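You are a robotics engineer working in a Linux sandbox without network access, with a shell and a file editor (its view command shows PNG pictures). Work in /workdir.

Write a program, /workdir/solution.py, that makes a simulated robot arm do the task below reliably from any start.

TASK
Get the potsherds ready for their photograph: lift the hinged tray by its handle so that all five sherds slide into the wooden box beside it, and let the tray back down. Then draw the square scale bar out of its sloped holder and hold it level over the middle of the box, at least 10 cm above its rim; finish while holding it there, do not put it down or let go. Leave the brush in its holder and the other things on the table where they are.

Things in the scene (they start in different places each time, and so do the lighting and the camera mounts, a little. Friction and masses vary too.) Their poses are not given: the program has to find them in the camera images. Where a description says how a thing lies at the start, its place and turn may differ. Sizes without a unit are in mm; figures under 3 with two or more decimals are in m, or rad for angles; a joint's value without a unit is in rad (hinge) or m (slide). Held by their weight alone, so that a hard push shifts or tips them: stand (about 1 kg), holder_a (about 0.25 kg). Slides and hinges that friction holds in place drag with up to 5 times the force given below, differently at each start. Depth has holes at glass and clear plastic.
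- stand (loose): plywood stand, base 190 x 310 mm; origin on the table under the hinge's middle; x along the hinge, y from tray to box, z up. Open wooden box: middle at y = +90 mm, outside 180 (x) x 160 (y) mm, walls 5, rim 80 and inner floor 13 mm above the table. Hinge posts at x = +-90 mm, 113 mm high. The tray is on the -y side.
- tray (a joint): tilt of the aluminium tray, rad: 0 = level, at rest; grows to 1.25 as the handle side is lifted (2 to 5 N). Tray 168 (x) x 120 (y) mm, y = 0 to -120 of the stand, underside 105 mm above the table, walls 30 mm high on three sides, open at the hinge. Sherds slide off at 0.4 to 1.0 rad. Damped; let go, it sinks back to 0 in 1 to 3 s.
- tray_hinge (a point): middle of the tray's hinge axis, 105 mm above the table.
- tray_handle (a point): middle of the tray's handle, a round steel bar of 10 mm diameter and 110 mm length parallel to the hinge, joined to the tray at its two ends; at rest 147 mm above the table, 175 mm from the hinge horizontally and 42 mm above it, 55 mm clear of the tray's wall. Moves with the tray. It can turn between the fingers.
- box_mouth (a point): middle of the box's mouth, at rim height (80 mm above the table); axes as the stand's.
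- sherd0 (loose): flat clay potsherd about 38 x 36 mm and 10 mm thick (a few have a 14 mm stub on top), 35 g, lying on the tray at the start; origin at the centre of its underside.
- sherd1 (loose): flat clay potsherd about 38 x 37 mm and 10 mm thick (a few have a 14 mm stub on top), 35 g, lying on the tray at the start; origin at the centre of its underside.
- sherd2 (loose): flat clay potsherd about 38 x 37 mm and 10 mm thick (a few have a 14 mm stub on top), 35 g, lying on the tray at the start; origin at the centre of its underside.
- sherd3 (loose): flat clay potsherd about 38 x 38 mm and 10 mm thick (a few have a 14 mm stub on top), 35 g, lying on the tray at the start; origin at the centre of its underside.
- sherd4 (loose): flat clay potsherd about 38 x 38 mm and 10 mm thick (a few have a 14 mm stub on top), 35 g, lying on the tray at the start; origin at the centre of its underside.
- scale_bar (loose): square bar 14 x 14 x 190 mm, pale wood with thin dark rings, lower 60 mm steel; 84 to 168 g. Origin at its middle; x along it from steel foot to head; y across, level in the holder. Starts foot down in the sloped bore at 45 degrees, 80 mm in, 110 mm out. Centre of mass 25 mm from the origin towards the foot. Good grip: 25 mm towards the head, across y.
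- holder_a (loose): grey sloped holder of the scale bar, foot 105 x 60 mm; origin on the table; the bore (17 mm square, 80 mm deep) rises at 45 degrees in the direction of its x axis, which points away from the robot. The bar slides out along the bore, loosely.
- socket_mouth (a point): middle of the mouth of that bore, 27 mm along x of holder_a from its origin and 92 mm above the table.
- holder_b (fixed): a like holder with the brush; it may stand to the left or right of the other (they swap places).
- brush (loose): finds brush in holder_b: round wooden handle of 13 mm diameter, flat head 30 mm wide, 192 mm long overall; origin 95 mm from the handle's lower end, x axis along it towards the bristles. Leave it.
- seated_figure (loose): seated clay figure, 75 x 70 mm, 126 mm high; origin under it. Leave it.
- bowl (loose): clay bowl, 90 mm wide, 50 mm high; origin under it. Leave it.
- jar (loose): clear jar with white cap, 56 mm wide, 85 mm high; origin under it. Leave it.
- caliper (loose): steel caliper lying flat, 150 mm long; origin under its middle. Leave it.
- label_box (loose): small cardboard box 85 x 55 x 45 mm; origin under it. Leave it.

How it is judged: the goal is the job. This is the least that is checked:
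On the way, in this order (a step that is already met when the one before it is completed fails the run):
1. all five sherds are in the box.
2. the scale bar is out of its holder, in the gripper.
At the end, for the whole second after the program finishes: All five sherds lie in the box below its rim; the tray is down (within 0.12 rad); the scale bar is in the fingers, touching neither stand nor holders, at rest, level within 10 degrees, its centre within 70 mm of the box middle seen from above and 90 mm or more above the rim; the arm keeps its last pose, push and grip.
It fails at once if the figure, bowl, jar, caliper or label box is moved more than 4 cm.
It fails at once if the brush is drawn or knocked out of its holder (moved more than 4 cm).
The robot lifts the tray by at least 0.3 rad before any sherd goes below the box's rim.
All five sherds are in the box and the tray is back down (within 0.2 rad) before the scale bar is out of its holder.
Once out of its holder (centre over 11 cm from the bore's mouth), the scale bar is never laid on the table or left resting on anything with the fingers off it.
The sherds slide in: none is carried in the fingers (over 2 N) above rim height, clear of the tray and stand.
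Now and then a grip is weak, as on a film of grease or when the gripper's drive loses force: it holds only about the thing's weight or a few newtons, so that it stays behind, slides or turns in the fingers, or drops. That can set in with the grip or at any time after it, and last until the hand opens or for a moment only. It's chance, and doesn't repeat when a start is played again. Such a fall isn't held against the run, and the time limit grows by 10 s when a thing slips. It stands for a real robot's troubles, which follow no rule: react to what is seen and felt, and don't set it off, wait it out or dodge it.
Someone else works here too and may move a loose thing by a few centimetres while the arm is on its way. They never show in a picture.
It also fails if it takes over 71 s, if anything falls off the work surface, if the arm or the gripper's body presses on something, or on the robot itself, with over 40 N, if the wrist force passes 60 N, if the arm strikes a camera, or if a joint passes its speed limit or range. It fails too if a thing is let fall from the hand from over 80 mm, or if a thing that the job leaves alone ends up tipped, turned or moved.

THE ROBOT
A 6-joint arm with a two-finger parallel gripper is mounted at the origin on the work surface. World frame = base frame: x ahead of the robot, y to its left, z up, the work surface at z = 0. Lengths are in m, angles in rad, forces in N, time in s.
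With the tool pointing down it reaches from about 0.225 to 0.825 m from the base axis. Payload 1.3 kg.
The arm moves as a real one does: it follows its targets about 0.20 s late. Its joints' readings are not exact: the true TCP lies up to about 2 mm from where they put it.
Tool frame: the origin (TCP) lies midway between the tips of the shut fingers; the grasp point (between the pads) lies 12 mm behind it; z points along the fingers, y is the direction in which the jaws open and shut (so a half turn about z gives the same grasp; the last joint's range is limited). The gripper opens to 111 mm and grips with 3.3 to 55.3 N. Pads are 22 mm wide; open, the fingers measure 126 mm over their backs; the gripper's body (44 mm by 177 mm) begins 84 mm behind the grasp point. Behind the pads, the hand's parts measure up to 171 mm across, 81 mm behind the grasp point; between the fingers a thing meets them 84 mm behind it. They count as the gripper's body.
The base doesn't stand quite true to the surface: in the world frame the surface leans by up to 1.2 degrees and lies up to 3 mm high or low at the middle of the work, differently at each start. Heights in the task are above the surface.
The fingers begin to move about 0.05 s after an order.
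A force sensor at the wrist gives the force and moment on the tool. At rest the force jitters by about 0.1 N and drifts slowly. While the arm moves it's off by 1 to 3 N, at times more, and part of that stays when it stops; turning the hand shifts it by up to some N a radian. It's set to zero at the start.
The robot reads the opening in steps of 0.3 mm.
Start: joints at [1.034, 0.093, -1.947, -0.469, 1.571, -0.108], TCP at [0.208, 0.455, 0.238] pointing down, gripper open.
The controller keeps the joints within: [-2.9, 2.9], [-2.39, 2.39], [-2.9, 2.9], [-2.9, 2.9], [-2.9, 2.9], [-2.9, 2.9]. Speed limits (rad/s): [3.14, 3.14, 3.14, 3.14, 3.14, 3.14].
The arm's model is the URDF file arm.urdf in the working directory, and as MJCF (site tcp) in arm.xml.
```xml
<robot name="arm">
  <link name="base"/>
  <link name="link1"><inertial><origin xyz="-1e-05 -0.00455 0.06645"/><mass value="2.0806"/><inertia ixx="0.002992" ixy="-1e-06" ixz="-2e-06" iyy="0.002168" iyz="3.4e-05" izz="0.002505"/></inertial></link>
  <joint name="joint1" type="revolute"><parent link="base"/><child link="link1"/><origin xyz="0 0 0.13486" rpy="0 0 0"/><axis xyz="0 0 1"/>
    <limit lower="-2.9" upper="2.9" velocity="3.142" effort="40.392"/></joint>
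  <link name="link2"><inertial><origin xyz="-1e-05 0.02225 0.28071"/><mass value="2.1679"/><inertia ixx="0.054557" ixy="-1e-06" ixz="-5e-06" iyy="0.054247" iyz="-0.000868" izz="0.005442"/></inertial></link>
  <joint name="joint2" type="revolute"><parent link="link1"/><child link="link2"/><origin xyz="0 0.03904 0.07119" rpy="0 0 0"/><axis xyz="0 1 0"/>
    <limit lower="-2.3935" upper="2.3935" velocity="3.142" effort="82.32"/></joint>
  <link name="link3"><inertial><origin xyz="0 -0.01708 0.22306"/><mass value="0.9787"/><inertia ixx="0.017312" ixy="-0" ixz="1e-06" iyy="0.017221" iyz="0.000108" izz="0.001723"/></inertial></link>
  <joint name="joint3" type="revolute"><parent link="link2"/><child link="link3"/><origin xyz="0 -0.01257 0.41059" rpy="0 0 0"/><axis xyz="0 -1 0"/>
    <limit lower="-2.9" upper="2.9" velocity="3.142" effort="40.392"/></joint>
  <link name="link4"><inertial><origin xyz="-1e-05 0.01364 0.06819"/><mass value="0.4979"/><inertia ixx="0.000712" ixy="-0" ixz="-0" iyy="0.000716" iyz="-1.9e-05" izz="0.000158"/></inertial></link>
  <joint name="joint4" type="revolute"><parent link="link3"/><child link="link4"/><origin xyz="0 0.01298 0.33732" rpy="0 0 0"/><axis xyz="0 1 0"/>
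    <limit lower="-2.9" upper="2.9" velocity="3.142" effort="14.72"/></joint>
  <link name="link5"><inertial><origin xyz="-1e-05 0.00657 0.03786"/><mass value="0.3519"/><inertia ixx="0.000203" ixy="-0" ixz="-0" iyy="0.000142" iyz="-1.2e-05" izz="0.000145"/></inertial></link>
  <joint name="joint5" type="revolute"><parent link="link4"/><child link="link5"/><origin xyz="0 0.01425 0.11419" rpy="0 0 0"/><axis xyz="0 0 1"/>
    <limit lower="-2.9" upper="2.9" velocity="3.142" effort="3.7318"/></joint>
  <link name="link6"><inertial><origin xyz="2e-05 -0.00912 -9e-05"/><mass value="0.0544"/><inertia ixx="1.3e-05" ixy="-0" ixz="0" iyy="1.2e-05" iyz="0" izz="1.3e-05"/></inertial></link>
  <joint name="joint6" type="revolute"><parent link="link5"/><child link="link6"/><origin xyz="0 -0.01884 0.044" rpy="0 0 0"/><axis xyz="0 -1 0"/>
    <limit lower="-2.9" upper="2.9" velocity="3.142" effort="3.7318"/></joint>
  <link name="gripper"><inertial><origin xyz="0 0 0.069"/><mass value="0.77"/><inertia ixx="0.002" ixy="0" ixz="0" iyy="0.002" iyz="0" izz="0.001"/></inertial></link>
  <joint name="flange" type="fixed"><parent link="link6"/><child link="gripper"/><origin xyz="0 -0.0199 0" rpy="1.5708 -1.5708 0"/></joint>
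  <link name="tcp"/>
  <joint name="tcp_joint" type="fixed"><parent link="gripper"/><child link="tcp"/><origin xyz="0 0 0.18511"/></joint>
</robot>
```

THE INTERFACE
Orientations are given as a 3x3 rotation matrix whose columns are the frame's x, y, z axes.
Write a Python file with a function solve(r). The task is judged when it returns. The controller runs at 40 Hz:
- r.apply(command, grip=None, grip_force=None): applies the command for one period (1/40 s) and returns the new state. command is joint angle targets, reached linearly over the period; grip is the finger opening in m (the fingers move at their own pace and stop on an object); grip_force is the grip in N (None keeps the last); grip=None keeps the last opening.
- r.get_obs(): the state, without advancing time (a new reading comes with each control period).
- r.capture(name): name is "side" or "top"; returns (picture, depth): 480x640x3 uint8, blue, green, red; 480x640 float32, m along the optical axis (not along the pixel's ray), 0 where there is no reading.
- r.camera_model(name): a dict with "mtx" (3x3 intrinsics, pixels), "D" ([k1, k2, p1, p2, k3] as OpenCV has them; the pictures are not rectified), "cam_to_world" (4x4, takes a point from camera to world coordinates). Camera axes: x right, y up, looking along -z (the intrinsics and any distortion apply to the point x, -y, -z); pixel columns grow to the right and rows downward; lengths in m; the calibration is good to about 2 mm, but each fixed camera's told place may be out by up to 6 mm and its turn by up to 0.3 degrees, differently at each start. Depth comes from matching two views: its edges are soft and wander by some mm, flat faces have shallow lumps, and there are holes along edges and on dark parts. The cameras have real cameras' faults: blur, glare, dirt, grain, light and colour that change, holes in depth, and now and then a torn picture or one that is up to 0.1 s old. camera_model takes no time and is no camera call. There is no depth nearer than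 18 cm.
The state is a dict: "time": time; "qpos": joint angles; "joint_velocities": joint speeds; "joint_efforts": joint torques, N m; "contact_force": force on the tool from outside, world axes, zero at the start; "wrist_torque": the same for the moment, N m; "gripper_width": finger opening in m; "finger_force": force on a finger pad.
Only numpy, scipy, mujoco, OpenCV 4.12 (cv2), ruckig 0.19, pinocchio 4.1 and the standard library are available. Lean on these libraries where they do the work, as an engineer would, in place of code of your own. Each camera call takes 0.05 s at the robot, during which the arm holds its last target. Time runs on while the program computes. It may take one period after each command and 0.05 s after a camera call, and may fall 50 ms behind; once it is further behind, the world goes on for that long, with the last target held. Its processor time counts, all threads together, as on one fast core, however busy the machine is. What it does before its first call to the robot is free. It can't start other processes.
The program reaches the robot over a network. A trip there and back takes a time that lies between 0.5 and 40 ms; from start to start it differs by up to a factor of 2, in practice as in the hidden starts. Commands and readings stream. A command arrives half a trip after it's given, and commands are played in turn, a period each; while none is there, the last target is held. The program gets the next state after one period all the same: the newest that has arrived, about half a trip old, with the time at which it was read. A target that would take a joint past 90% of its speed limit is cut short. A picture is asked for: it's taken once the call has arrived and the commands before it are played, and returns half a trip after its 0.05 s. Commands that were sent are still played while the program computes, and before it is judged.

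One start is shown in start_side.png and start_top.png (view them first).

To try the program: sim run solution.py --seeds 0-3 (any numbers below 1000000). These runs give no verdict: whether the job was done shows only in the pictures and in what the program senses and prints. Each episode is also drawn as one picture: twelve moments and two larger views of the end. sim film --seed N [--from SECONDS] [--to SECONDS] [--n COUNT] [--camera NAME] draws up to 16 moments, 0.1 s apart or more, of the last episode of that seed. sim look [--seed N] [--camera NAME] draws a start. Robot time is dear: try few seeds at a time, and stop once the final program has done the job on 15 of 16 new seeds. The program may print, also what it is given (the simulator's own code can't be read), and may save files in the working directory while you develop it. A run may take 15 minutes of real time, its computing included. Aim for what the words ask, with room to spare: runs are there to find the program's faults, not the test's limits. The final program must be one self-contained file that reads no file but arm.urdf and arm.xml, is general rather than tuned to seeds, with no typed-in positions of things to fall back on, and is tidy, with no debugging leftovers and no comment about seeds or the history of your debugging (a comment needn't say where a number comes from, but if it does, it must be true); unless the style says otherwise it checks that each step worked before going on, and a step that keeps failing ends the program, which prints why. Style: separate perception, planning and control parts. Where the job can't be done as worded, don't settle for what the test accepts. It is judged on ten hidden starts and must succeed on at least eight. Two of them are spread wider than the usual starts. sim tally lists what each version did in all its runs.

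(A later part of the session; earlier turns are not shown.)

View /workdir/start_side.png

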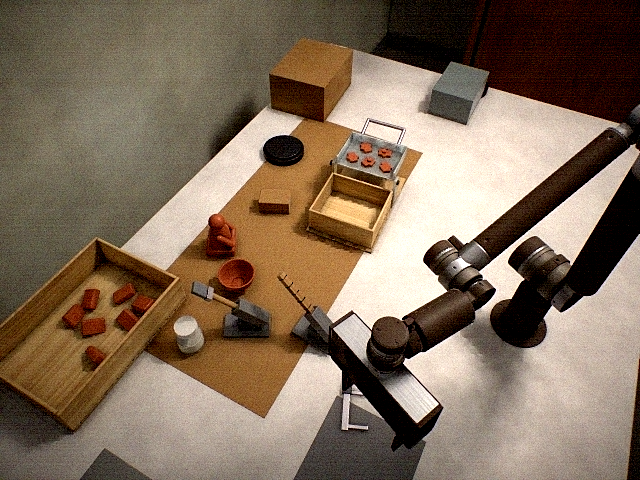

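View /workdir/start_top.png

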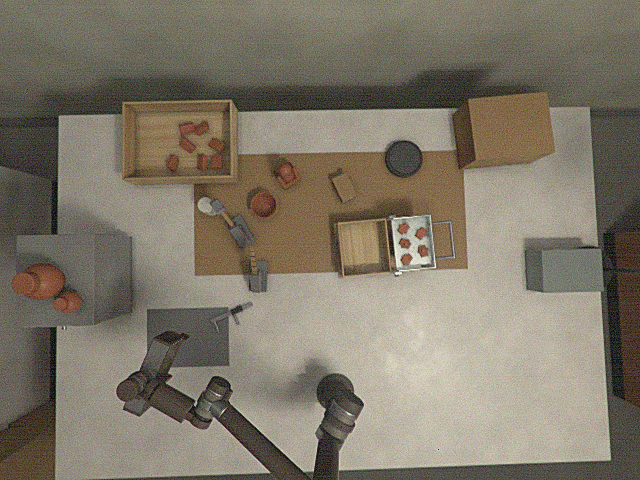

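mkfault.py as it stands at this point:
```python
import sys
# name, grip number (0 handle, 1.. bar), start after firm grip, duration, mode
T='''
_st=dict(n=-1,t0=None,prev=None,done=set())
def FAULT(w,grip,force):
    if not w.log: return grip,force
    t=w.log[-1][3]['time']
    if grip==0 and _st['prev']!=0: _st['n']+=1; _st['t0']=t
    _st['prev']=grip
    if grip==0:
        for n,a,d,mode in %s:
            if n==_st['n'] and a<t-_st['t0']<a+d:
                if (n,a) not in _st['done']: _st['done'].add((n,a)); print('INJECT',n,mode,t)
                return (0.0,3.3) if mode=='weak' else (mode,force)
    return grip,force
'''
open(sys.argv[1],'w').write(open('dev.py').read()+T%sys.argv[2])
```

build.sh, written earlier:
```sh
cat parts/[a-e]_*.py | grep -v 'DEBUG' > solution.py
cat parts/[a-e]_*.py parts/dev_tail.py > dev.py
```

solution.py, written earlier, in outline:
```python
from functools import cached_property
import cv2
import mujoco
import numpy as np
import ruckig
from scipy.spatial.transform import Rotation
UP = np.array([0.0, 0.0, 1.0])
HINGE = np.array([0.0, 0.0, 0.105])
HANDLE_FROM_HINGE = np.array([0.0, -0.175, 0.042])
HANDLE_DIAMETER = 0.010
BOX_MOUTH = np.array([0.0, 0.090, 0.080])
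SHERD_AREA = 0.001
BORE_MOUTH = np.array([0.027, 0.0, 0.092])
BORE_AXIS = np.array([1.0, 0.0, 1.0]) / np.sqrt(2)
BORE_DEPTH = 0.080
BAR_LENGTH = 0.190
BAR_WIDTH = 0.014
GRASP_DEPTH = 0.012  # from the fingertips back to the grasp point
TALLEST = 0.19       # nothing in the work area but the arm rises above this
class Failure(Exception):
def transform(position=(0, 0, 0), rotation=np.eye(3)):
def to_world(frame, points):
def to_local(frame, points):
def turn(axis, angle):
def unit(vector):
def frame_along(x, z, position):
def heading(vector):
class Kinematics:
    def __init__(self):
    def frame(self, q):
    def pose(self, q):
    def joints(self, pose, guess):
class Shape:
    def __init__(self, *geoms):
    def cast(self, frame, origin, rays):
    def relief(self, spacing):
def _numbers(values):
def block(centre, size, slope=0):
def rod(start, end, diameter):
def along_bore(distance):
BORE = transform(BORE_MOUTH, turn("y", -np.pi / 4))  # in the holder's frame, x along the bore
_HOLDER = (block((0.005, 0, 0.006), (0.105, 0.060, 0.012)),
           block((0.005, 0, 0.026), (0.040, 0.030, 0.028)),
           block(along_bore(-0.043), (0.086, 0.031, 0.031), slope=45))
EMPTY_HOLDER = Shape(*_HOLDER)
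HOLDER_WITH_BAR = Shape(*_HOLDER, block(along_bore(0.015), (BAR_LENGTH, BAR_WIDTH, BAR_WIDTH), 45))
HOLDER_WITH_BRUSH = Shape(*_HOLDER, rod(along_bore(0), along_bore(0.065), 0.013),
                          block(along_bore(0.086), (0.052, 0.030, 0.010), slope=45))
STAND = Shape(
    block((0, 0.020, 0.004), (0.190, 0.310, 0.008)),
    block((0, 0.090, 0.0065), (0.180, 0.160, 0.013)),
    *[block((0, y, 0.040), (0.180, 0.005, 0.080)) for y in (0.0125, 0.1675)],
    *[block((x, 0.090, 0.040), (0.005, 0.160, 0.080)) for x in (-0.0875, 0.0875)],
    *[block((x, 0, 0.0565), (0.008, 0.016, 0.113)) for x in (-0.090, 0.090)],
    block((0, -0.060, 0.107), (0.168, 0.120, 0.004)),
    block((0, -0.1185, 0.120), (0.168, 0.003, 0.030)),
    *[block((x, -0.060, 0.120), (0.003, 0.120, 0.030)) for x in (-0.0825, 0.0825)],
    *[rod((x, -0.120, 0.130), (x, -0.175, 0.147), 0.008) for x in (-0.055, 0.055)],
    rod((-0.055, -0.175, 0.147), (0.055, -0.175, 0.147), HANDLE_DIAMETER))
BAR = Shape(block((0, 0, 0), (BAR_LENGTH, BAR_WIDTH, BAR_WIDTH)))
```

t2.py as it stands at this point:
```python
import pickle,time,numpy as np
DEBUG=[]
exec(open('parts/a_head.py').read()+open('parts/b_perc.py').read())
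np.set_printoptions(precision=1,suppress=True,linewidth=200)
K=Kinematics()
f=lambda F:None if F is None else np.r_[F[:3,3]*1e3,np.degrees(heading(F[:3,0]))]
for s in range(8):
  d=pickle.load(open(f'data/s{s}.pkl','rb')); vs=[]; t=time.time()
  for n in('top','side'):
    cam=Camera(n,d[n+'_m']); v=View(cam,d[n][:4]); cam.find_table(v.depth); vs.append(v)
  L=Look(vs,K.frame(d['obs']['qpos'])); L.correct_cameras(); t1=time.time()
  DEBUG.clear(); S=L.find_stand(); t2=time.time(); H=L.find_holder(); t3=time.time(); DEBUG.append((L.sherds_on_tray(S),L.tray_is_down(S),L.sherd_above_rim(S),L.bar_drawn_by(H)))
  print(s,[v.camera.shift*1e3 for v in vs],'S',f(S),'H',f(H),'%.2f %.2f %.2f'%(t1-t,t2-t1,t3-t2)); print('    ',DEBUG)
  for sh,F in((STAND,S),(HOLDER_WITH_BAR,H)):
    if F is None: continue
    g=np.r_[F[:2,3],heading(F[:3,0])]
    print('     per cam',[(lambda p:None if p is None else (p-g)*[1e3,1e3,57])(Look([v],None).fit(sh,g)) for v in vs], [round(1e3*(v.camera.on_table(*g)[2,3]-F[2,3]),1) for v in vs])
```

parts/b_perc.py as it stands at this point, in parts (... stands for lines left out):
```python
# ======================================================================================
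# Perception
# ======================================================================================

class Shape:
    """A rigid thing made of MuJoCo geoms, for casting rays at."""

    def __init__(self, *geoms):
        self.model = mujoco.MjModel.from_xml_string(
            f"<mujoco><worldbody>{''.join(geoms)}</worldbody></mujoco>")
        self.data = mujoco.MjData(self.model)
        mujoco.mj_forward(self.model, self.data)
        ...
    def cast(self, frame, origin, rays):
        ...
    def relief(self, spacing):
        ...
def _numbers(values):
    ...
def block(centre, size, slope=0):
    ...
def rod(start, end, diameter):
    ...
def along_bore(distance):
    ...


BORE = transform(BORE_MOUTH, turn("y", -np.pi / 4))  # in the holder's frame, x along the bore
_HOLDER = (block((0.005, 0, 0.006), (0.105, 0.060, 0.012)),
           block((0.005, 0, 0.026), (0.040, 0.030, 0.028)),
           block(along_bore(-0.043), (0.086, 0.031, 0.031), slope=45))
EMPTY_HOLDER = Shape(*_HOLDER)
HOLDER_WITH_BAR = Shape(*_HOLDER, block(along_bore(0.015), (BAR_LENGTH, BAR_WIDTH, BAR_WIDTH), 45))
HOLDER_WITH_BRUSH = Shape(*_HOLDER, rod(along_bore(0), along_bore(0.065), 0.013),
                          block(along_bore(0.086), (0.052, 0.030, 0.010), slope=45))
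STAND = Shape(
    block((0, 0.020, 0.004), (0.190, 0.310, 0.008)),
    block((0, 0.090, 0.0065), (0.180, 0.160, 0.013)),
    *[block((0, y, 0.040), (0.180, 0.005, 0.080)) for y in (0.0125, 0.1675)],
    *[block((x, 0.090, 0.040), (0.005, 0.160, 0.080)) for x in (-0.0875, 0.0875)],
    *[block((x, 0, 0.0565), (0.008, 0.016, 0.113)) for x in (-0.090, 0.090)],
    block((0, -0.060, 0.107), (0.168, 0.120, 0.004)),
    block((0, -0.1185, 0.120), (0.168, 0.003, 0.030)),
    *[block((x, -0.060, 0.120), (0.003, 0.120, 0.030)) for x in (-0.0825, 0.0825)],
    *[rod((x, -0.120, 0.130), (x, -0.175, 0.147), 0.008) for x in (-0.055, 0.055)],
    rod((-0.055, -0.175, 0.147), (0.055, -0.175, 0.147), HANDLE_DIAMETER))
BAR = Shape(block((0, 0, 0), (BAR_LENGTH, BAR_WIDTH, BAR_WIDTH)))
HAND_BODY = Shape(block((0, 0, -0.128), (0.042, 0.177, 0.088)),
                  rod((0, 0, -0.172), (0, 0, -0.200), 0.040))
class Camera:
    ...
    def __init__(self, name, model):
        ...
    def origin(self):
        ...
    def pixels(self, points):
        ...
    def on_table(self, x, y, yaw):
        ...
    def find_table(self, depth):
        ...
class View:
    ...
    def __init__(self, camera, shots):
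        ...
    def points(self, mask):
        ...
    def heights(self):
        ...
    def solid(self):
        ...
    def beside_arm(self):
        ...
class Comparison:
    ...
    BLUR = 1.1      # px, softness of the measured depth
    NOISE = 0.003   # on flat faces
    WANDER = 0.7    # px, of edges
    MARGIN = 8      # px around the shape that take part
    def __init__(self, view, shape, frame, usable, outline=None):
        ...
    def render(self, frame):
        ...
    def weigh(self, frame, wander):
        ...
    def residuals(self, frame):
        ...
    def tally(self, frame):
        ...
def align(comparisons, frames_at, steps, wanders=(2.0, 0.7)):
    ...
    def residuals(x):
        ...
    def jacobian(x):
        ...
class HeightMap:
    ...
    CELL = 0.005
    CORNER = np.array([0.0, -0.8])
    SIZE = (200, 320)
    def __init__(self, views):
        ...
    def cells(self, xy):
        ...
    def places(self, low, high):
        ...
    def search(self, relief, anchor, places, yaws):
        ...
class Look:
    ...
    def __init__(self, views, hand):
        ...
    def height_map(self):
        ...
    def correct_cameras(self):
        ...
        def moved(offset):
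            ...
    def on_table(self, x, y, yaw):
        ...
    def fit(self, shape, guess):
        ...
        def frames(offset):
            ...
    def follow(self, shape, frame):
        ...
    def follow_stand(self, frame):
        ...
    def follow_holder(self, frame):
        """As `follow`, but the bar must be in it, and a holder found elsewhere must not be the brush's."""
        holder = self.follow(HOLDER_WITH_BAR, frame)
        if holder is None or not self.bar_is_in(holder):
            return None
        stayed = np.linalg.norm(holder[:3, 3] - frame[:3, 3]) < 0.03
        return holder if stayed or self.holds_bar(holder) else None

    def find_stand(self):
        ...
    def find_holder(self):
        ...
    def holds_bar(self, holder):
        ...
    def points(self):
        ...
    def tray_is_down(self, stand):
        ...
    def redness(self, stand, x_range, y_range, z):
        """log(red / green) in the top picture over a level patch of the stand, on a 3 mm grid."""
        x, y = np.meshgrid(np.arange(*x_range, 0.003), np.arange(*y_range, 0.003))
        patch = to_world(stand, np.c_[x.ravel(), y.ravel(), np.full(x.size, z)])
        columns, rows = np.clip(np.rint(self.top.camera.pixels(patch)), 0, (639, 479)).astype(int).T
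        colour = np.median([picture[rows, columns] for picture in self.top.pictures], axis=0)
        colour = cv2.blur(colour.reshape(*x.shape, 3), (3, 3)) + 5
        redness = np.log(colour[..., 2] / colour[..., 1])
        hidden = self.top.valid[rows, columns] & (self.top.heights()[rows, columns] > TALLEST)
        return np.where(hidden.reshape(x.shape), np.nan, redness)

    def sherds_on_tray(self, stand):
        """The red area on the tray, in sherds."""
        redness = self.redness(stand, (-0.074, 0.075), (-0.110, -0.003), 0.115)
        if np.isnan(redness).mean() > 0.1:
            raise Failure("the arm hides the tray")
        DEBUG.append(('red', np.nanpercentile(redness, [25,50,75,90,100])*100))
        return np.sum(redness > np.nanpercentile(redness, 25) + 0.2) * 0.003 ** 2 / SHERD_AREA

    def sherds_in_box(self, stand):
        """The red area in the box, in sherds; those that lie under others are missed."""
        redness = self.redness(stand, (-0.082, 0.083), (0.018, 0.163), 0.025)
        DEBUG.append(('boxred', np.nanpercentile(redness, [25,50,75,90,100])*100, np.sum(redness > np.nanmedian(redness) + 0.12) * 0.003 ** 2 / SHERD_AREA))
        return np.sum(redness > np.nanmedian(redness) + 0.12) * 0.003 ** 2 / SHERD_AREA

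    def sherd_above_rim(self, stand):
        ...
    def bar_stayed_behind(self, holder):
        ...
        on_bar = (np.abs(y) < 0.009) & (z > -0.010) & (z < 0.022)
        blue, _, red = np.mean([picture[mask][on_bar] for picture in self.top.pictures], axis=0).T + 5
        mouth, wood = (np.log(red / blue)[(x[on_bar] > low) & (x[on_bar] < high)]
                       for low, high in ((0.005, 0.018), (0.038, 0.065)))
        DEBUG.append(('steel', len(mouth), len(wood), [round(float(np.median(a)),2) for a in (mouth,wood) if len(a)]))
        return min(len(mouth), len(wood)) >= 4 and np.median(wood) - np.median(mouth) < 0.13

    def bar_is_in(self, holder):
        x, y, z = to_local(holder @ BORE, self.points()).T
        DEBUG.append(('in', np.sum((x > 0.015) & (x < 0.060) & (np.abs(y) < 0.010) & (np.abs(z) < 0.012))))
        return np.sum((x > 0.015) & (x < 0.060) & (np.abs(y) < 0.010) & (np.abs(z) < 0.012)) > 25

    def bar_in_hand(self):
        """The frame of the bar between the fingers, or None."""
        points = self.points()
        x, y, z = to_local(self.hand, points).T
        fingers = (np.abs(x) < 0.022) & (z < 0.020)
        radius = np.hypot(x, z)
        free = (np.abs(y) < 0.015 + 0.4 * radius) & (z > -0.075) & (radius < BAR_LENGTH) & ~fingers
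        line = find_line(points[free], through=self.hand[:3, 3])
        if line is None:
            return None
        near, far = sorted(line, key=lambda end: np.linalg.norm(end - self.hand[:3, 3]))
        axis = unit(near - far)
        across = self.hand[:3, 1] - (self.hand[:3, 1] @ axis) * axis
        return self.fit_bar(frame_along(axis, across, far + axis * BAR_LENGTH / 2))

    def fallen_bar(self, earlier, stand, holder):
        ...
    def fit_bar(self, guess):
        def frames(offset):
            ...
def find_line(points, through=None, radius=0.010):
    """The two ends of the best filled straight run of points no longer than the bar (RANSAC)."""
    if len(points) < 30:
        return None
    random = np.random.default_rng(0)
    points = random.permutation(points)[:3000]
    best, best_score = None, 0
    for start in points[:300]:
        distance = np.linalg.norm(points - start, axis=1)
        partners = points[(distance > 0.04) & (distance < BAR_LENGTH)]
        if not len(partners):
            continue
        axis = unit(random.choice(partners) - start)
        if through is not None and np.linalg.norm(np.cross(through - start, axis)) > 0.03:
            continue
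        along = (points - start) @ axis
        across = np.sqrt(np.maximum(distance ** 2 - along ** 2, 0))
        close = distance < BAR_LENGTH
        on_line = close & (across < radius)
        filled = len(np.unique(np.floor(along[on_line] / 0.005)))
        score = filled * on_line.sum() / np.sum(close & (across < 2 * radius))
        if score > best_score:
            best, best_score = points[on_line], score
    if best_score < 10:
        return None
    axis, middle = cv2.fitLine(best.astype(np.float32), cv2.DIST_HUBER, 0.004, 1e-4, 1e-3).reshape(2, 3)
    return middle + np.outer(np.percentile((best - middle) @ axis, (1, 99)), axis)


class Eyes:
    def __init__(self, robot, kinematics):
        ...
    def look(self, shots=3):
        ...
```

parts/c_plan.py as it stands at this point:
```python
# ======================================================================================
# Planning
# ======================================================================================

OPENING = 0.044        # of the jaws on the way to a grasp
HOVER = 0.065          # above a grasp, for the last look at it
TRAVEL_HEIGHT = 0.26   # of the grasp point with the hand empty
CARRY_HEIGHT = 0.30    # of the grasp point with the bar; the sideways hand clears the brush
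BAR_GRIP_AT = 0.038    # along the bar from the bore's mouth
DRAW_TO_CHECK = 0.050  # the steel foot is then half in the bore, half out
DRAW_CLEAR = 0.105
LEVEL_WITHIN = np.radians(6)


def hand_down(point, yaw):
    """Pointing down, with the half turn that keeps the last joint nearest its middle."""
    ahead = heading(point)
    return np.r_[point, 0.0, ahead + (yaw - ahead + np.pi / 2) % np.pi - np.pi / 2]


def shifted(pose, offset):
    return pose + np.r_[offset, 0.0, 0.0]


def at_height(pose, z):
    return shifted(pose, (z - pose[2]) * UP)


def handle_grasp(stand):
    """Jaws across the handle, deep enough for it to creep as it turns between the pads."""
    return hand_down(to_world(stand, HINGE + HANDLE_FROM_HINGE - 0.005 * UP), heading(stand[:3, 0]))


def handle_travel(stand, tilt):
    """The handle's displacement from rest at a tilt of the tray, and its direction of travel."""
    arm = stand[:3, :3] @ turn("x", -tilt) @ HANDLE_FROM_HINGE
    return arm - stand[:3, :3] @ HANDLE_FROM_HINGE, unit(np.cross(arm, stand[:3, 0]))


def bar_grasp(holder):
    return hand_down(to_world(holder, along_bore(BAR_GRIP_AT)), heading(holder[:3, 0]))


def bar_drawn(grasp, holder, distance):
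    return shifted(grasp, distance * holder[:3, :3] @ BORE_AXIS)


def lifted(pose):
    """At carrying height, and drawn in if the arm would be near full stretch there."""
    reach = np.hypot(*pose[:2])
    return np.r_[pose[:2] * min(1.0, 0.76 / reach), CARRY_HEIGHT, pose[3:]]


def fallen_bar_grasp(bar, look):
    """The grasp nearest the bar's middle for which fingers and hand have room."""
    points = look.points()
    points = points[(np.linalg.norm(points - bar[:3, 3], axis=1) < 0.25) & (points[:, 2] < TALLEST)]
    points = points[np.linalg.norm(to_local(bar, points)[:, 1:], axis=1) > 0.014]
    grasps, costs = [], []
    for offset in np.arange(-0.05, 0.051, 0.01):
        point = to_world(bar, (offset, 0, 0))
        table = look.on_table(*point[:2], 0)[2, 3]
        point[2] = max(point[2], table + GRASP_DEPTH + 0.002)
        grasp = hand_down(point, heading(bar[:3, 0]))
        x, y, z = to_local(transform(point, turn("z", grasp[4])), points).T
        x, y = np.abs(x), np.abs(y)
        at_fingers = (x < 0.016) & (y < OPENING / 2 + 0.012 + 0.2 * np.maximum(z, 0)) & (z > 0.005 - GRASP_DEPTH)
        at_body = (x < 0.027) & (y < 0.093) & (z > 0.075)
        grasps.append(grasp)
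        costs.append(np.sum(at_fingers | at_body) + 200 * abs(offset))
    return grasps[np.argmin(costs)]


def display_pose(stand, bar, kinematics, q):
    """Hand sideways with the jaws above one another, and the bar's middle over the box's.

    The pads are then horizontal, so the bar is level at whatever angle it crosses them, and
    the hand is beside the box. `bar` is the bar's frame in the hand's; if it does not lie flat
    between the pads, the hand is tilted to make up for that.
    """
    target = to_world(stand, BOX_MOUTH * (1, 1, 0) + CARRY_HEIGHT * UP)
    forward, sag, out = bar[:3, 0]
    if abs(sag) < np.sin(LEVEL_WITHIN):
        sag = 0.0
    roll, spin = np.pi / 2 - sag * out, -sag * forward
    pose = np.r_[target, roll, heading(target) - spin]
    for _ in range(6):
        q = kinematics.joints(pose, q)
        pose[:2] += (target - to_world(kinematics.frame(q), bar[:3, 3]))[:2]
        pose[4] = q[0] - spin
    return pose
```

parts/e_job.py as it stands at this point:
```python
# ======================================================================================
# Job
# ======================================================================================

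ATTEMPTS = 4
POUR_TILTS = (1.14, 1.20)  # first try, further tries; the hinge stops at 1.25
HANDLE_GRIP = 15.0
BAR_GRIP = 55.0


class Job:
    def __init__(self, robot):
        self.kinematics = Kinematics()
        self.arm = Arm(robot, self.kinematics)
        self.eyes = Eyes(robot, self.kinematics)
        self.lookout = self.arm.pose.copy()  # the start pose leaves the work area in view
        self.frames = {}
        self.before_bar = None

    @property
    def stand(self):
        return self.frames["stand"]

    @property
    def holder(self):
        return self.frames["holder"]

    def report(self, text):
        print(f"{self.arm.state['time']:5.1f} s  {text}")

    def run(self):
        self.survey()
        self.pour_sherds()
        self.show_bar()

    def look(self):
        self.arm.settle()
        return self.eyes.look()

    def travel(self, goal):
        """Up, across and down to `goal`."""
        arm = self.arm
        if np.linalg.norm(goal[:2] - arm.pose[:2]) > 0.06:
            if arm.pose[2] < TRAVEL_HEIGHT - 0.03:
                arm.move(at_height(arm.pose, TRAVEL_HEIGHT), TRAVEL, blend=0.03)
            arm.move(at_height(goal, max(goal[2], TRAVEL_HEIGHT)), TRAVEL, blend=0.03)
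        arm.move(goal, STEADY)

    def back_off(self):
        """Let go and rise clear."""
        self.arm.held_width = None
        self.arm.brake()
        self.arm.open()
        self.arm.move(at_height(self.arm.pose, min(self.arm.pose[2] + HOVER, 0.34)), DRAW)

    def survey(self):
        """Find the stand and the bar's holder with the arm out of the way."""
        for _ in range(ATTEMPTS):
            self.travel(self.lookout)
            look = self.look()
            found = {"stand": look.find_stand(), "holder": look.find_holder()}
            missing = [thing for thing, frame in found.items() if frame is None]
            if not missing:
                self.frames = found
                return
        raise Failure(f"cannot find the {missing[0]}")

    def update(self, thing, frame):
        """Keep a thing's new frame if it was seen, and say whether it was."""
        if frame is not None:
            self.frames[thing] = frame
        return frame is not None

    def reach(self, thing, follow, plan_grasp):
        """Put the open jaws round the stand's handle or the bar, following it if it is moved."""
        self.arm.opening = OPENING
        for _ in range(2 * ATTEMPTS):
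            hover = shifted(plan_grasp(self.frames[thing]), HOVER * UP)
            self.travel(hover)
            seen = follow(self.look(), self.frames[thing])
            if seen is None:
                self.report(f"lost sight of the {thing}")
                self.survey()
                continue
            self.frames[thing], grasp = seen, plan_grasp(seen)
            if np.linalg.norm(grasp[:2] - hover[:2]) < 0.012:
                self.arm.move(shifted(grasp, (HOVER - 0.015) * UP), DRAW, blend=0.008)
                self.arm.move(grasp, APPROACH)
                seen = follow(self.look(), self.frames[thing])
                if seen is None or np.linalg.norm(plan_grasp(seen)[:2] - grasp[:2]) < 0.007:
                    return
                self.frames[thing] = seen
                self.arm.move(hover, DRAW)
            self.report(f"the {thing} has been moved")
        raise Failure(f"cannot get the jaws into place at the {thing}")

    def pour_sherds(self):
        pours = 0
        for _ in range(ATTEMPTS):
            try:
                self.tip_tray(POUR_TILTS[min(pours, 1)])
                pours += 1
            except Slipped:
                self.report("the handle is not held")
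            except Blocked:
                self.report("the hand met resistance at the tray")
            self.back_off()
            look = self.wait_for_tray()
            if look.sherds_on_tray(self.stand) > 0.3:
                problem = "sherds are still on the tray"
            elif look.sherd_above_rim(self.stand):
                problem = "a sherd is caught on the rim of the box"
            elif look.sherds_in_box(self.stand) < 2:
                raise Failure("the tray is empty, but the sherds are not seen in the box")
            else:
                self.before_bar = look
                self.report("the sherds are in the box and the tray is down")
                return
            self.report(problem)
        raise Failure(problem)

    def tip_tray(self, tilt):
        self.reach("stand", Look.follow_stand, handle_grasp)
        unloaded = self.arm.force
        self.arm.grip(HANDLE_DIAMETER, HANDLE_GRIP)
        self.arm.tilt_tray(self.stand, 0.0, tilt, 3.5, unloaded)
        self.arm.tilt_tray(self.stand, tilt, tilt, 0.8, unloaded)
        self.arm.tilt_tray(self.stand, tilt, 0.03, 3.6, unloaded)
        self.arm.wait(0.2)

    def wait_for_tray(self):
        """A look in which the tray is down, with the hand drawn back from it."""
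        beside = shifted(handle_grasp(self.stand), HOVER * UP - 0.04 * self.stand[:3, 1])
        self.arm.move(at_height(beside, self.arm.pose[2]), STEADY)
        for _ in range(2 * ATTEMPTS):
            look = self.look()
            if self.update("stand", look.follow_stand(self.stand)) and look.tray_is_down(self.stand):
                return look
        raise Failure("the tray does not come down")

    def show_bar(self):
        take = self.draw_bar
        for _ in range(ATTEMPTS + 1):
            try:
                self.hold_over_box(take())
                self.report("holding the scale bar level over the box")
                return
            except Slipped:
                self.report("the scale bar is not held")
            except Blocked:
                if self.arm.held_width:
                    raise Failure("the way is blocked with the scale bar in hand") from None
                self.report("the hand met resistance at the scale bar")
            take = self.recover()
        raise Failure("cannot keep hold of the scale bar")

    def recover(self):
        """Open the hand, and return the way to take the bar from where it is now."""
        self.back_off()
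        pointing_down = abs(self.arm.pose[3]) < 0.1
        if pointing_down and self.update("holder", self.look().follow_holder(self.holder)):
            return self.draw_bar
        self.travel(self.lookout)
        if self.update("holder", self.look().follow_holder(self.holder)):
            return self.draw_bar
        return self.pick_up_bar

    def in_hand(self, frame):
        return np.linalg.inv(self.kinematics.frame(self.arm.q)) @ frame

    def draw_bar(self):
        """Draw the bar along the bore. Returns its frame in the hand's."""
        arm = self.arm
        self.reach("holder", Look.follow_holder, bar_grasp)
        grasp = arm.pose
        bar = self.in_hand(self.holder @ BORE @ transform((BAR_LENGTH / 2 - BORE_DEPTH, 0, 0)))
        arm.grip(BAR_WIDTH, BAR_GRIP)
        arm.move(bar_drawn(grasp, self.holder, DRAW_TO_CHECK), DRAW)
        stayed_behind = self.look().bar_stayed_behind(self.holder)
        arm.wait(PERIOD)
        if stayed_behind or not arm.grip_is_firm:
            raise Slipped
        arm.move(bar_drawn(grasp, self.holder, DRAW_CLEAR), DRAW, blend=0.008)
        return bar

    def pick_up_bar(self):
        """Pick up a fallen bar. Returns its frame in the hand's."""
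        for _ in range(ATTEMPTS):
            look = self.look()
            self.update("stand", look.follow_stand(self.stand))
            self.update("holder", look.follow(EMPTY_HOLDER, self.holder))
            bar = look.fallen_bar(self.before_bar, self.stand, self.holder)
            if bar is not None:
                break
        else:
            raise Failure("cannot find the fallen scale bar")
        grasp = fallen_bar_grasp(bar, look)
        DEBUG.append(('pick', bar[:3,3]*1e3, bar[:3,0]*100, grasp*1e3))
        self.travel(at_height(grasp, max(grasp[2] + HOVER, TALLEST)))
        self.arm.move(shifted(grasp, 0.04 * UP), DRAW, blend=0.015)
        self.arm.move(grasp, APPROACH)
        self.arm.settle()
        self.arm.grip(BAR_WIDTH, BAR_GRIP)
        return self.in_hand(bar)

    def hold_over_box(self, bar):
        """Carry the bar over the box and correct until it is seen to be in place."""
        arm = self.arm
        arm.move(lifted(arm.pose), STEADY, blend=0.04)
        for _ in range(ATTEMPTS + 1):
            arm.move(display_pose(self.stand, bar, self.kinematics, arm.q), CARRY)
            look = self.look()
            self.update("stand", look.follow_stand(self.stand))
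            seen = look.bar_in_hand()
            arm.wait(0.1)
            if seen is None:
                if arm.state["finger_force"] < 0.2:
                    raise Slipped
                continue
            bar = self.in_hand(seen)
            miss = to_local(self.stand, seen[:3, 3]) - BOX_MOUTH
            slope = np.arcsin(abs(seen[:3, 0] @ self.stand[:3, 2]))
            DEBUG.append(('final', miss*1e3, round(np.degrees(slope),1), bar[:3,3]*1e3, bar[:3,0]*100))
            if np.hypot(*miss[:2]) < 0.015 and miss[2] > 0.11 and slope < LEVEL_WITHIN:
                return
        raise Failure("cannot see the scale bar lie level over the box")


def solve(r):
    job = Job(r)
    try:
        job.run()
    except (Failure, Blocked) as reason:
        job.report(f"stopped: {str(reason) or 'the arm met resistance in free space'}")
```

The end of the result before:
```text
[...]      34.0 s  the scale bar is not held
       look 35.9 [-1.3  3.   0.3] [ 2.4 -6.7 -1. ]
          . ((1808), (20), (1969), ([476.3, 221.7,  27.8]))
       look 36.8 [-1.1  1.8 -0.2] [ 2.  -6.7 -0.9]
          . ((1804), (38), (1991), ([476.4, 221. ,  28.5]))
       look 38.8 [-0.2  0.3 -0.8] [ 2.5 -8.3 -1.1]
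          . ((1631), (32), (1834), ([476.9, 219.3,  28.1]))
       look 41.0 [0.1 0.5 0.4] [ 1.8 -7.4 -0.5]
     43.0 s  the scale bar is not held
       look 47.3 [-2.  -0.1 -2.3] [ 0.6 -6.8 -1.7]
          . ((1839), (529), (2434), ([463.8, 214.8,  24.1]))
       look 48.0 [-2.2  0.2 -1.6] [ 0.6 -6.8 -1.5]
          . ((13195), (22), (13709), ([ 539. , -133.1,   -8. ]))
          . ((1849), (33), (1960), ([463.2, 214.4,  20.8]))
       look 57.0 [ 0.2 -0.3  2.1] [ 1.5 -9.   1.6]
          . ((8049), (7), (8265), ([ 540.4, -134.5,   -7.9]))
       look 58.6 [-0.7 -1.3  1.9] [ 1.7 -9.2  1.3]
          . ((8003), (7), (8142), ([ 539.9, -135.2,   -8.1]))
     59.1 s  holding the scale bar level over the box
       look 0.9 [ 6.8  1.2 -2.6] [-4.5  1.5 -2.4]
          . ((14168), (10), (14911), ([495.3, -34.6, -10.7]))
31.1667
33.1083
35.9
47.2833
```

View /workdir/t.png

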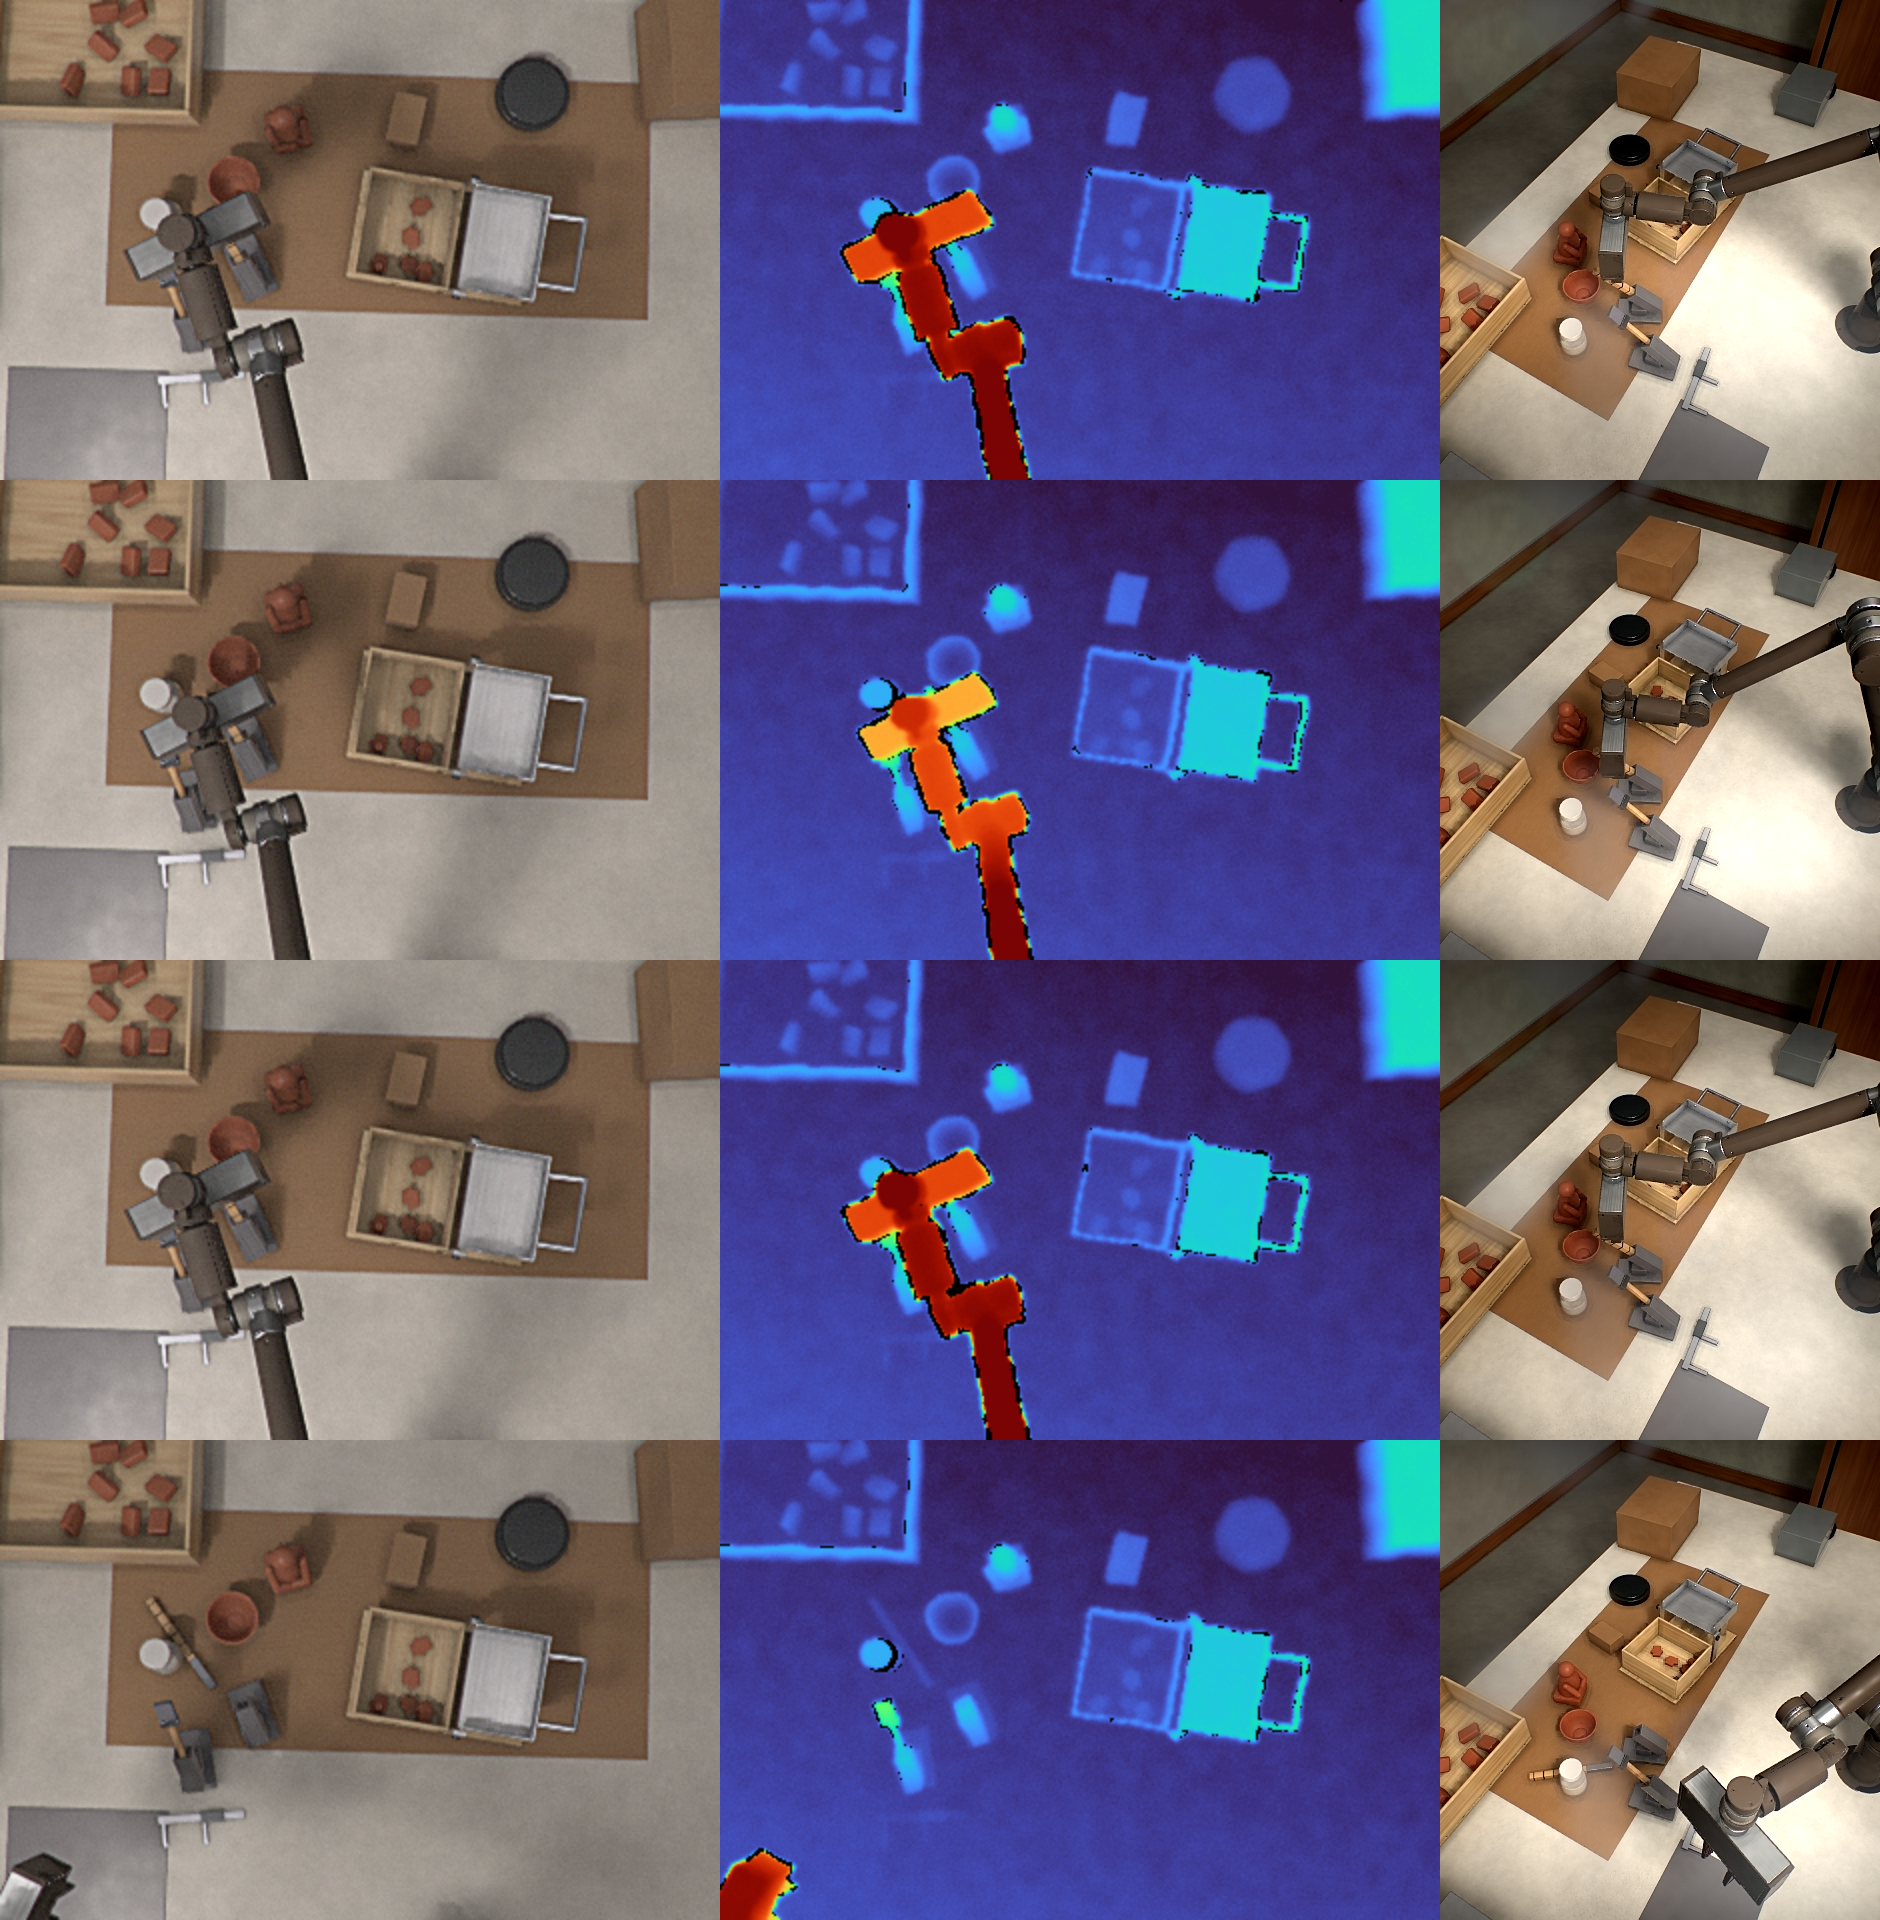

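```bash
cd /workdir; python - <<'E'
def sub(s,a,b):
    assert s.count(a)==1,(s.count(a),a); return s.replace(a,b)
def between(s,a,b,new):
    i=s.index(a); j=s.index(b,i); return s[:i]+new+s[j:]
s=open('parts/b_perc.py').read()
s=between(s,'    def bar_is_in(','    def bar_in_hand','''    def bar_is_in(self, holder):
        """Whether the bar is seen to stick out of its holder."""
        agree, through = sum(Comparison(view, BAR_OUTSIDE_BORE, holder, view.beside_arm()).tally(holder)
                             for view in self.views)
        DEBUG.append(('in', agree, through))
        return agree > 30 and through < 0.5 * agree

''')
s=sub(s,'HOLDER_WITH_BRUSH = ','BAR_OUTSIDE_BORE = Shape(block(along_bore(0.060), (0.100, BAR_WIDTH, BAR_WIDTH), slope=45))\nHOLDER_WITH_BRUSH = ')
s=sub(s,"BAR_WIDTH, BAR_WIDTH), 45))","BAR_WIDTH, BAR_WIDTH), slope=45))")
s=sub(s,"As `follow`, but the bar must be in it, and a holder found elsewhere","As `follow`, but a holder found elsewhere")
s=sub(s,"if holder is None or not self.bar_is_in(holder):","if holder is None:")
s=sub(s,'''    return middle + np.outer(np.percentile((best - middle) @ axis, (1, 99)), axis)''','''    along = np.sort((best - middle) @ axis)
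    ends = np.searchsorted(along, along + BAR_LENGTH)
    first = np.argmax(ends - np.arange(len(along)))
    return middle + np.outer(np.percentile(along[first:ends[first]], (1, 99)), axis)''')
s=between(s,'    def sherds_on_tray','    def sherds_in_box','''    def tray_redness(self, stand):
        return self.redness(stand, (-0.074, 0.075), (-0.110, -0.003), 0.115)

    def tray_in_view(self, stand):
        return np.isnan(self.tray_redness(stand)).mean() < 0.02

    def sherds_on_tray(self, stand):
        """The red area on the tray, in sherds."""
        redness = self.tray_redness(stand)
        DEBUG.append(('red', np.nanpercentile(redness, [25,50,75,90,100])*100))
        return np.sum(redness > np.nanpercentile(redness, 25) + 0.2) * COLOUR_GRID ** 2 / SHERD_AREA

''')
s=s.replace("0.003 ** 2","COLOUR_GRID ** 2").replace("np.arange(*x_range, 0.003), np.arange(*y_range, 0.003)","np.arange(*x_range, COLOUR_GRID), np.arange(*y_range, COLOUR_GRID)").replace("level patch of the stand, on a 3 mm grid.","level patch of the stand; NaN under the arm.")
s=sub(s,'''
class Shape:''','''
COLOUR_GRID = 0.003  # spacing of colour samples, about a pixel of the top camera


class Shape:''')
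open('parts/b_perc.py','w').write(s)

s=open('parts/c_plan.py').read()
s=sub(s,"HOVER = 0.065","HOVER = 0.080").replace("np.arange(-0.05, 0.051, 0.01)","np.arange(-0.07, 0.071, 0.01)")
open('parts/c_plan.py','w').write(s)

s=open('parts/e_job.py').read()
s=sub(s,'''        self.survey()
        self.pour_sherds()
''','''        self.survey("stand")
        self.pour_sherds()
        if not self.update("holder", self.before_bar.find_holder()):
            self.survey("holder")
''')
s=between(s,'    def survey','    def update','''    def survey(self, thing):
        """Search the whole table for the stand or the bar's holder, with the arm out of the way."""
        self.travel(self.lookout)
        for _ in range(ATTEMPTS):
            look = self.look()
            if self.update(thing, look.find_stand() if thing == "stand" else look.find_holder()):
                return
        raise Failure(f"cannot find the {thing}")

''')
s=sub(s,"                self.survey()\n","                self.survey(thing)\n")
s=sub(s,"if np.linalg.norm(grasp[:2] - hover[:2]) < 0.012:","if np.linalg.norm(grasp[:2] - hover[:2]) < 0.012 and abs(grasp[4] - hover[4]) < 0.15:")
s=between(s,'        for _ in range(2 * ATTEMPTS):\n            look = self.look()\n            if self.update("stand"','    def show_bar','''        for attempt in range(2 * ATTEMPTS):
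            if attempt == ATTEMPTS:
                self.travel(self.lookout)
            look = self.look()
            if (self.update("stand", look.follow_stand(self.stand))
                    and look.tray_in_view(self.stand) and look.tray_is_down(self.stand)):
                return look
        raise Failure("the tray is not seen to come down")

''')
s=between(s,'        pointing_down = ','    def in_hand','''        if abs(self.arm.pose[3]) < 0.1 and self.bar_is_in_holder():
            return self.draw_bar
        self.travel(self.lookout)
        return self.draw_bar if self.bar_is_in_holder() else self.pick_up_bar

    def bar_is_in_holder(self):
        look = self.look()
        return self.update("holder", look.follow_holder(self.holder)) and look.bar_is_in(self.holder)

''')
open('parts/e_job.py','w').write(s)
E
sh build.sh
python - <<'E'
from solution import *
print(BAR.cast(np.eye(4),np.ones(3),np.zeros((0,3))))
E
python mkfault.py fa.py "[(1,0.75,2.2,0.019),(2,5.7,0.5,0.03)]"
python mkfault.py fb.py "[(0,5.6,0.5,0.02)]"; cat >> fb.py <<'E'
_reach=Job.reach; _moved=set()
def reach(self,thing,*a):
    if thing not in _moved:
        _moved.add(thing); g=np.random.default_rng(); an=g.uniform(0,6.28)
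        self.frames[thing]=self.frames[thing]@transform((.04*np.cos(an),.04*np.sin(an),0),turn('z',g.uniform(-.25,.25))); print('MOVE',thing,an)
    return _reach(self,thing,*a)
Job.reach=reach
E
sim run fa.py --seeds 14-15 > out.txt;  sim run fb.py --seeds 16-17 >> out.txt; grep -v "look \|misfit\|'rim', 0\|\. ((\|red'\|'tray" out.txt
```

```text
[]
seed 14: ran (44.45 s, 2.95 s of it while the program computed)
  peaks (forces smoothed over 0.04 s; joint_speed as a share of its limit): {'wrist_N': 7.18, 'joint_speed': 0.46}
  printed:
     18.5 s  the sherds are in the box and the tray is down
    INJECT 1 0.019 24.9083
     25.3 s  the scale bar is not held
          . ('in', (200), (0))
     31.4 s  the scale bar is not held
          . ('in', (198), (0))
          . ('steel', 0, 0, [])
          . ('bar', (833), (0), ([-2.8, -0.8, -2.2, 23.5,  5.9]))
          . ('final', ([ -4.6,  -0.8, 219.3]), (1.7), ([-18.5,   2.1,  17.7]), ([ 70.2,  -2.9, -71.2]))
     43.1 s  holding the scale bar level over the box
    tag 0.4606
seed 15: ran (42.33 s, 3.43 s of it while the program computed)
  peaks (forces smoothed over 0.04 s; joint_speed as a share of its limit): {'wrist_N': 7.94, 'joint_speed': 0.62}
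  printed:
     18.7 s  the sherds are in the box and the tray is down
    INJECT 1 0.019 25.3083
     25.7 s  the scale bar is not held
          . ('in', (159), (0))
          . ('steel', 0, 0, [])
    INJECT 2 0.03 36.2083
          . ('bar', (747), (0), ([-3.1, -0.6, -1.3, 30.2, -0.3]))
          . ('final', ([ -7.2,   1.3, 205.9]), (25.1), ([-23.1, -13.1,  14.5]), ([ 70.1,  43.6, -56.5]))
          . ('bar', (948), (0), ([ -5.4,  -1.2,  -2.5, -32.1,  25.2]))
          . ('final', ([  1.4,   2. , 233.4]), (20.5), ([-25.7,   2.6,  17.6]), ([ 74.1,   4.4, -67. ]))
          . ('bar', (802), (0), ([ -7.2,  -1.3,  -3. , -44.4,  27. ]))
          . ('final', ([  1. ,  -0.9, 221.3]), (1.9), ([-25.1,   1.1,  18.4]), ([ 74.9,   4.7, -66. ]))
     41.0 s  holding the scale bar level over the box
    tag 0.4440
seed 14 drawn, picture: /workdir/pics/film_28_14.png
seed 15 drawn, picture: /workdir/pics/film_28_15.png
2 run
seed 16: ran (35.82 s, 2.7 s of it while the program computed)
  peaks (forces smoothed over 0.04 s; joint_speed as a share of its limit): {'wrist_N': 7.06, 'joint_speed': 0.48}
  printed:
    MOVE stand 4.692342359704559
      4.2 s  the stand has been moved
    INJECT 0 0.02 14.025
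     20.2 s  the sherds are in the box and the tray is down
    MOVE holder 1.92739600556721
     24.1 s  the holder has been moved
          . ('steel', 0, 0, [])
          . ('bar', (821), (3), ([ -4.6,  -0.3,   0.4, -32.6,  10.8]))
          . ('final', ([ -6. ,   2. , 223.3]), (3.5), ([-20.4,   4.5,  14. ]), ([ 69.8,   5.4, -71.4]))
     34.5 s  holding the scale bar level over the box
    tag 0.4559
seed 17: ran (35.18 s, 2.65 s of it while the program computed)
  peaks (forces smoothed over 0.04 s; joint_speed as a share of its limit): {'wrist_N': 7.1, 'joint_speed': 0.52}
  printed:
    MOVE stand 2.3617171298258963
      4.2 s  the stand has been moved
    INJECT 0 0.02 13.675
     20.2 s  the sherds are in the box and the tray is down
    MOVE holder 3.6268918333781652
     23.8 s  the holder has been moved
          . ('steel', 9, 18, [0.06, 0.47])
          . ('bar', (848), (2), ([ -4.1,   0.9,   1.8, -34.2,   7.1]))
          . ('final', ([  1.2,   3.6, 225.2]), (0.6), ([-15.4,   6.4,  17. ]), ([ 63.4,   2.6, -77.3]))
     33.9 s  holding the scale bar level over the box
    tag 0.4735
seed 16 drawn, picture: /workdir/pics/film_30_16.png
seed 17 drawn, picture: /workdir/pics/film_30_17.png
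2 run
```

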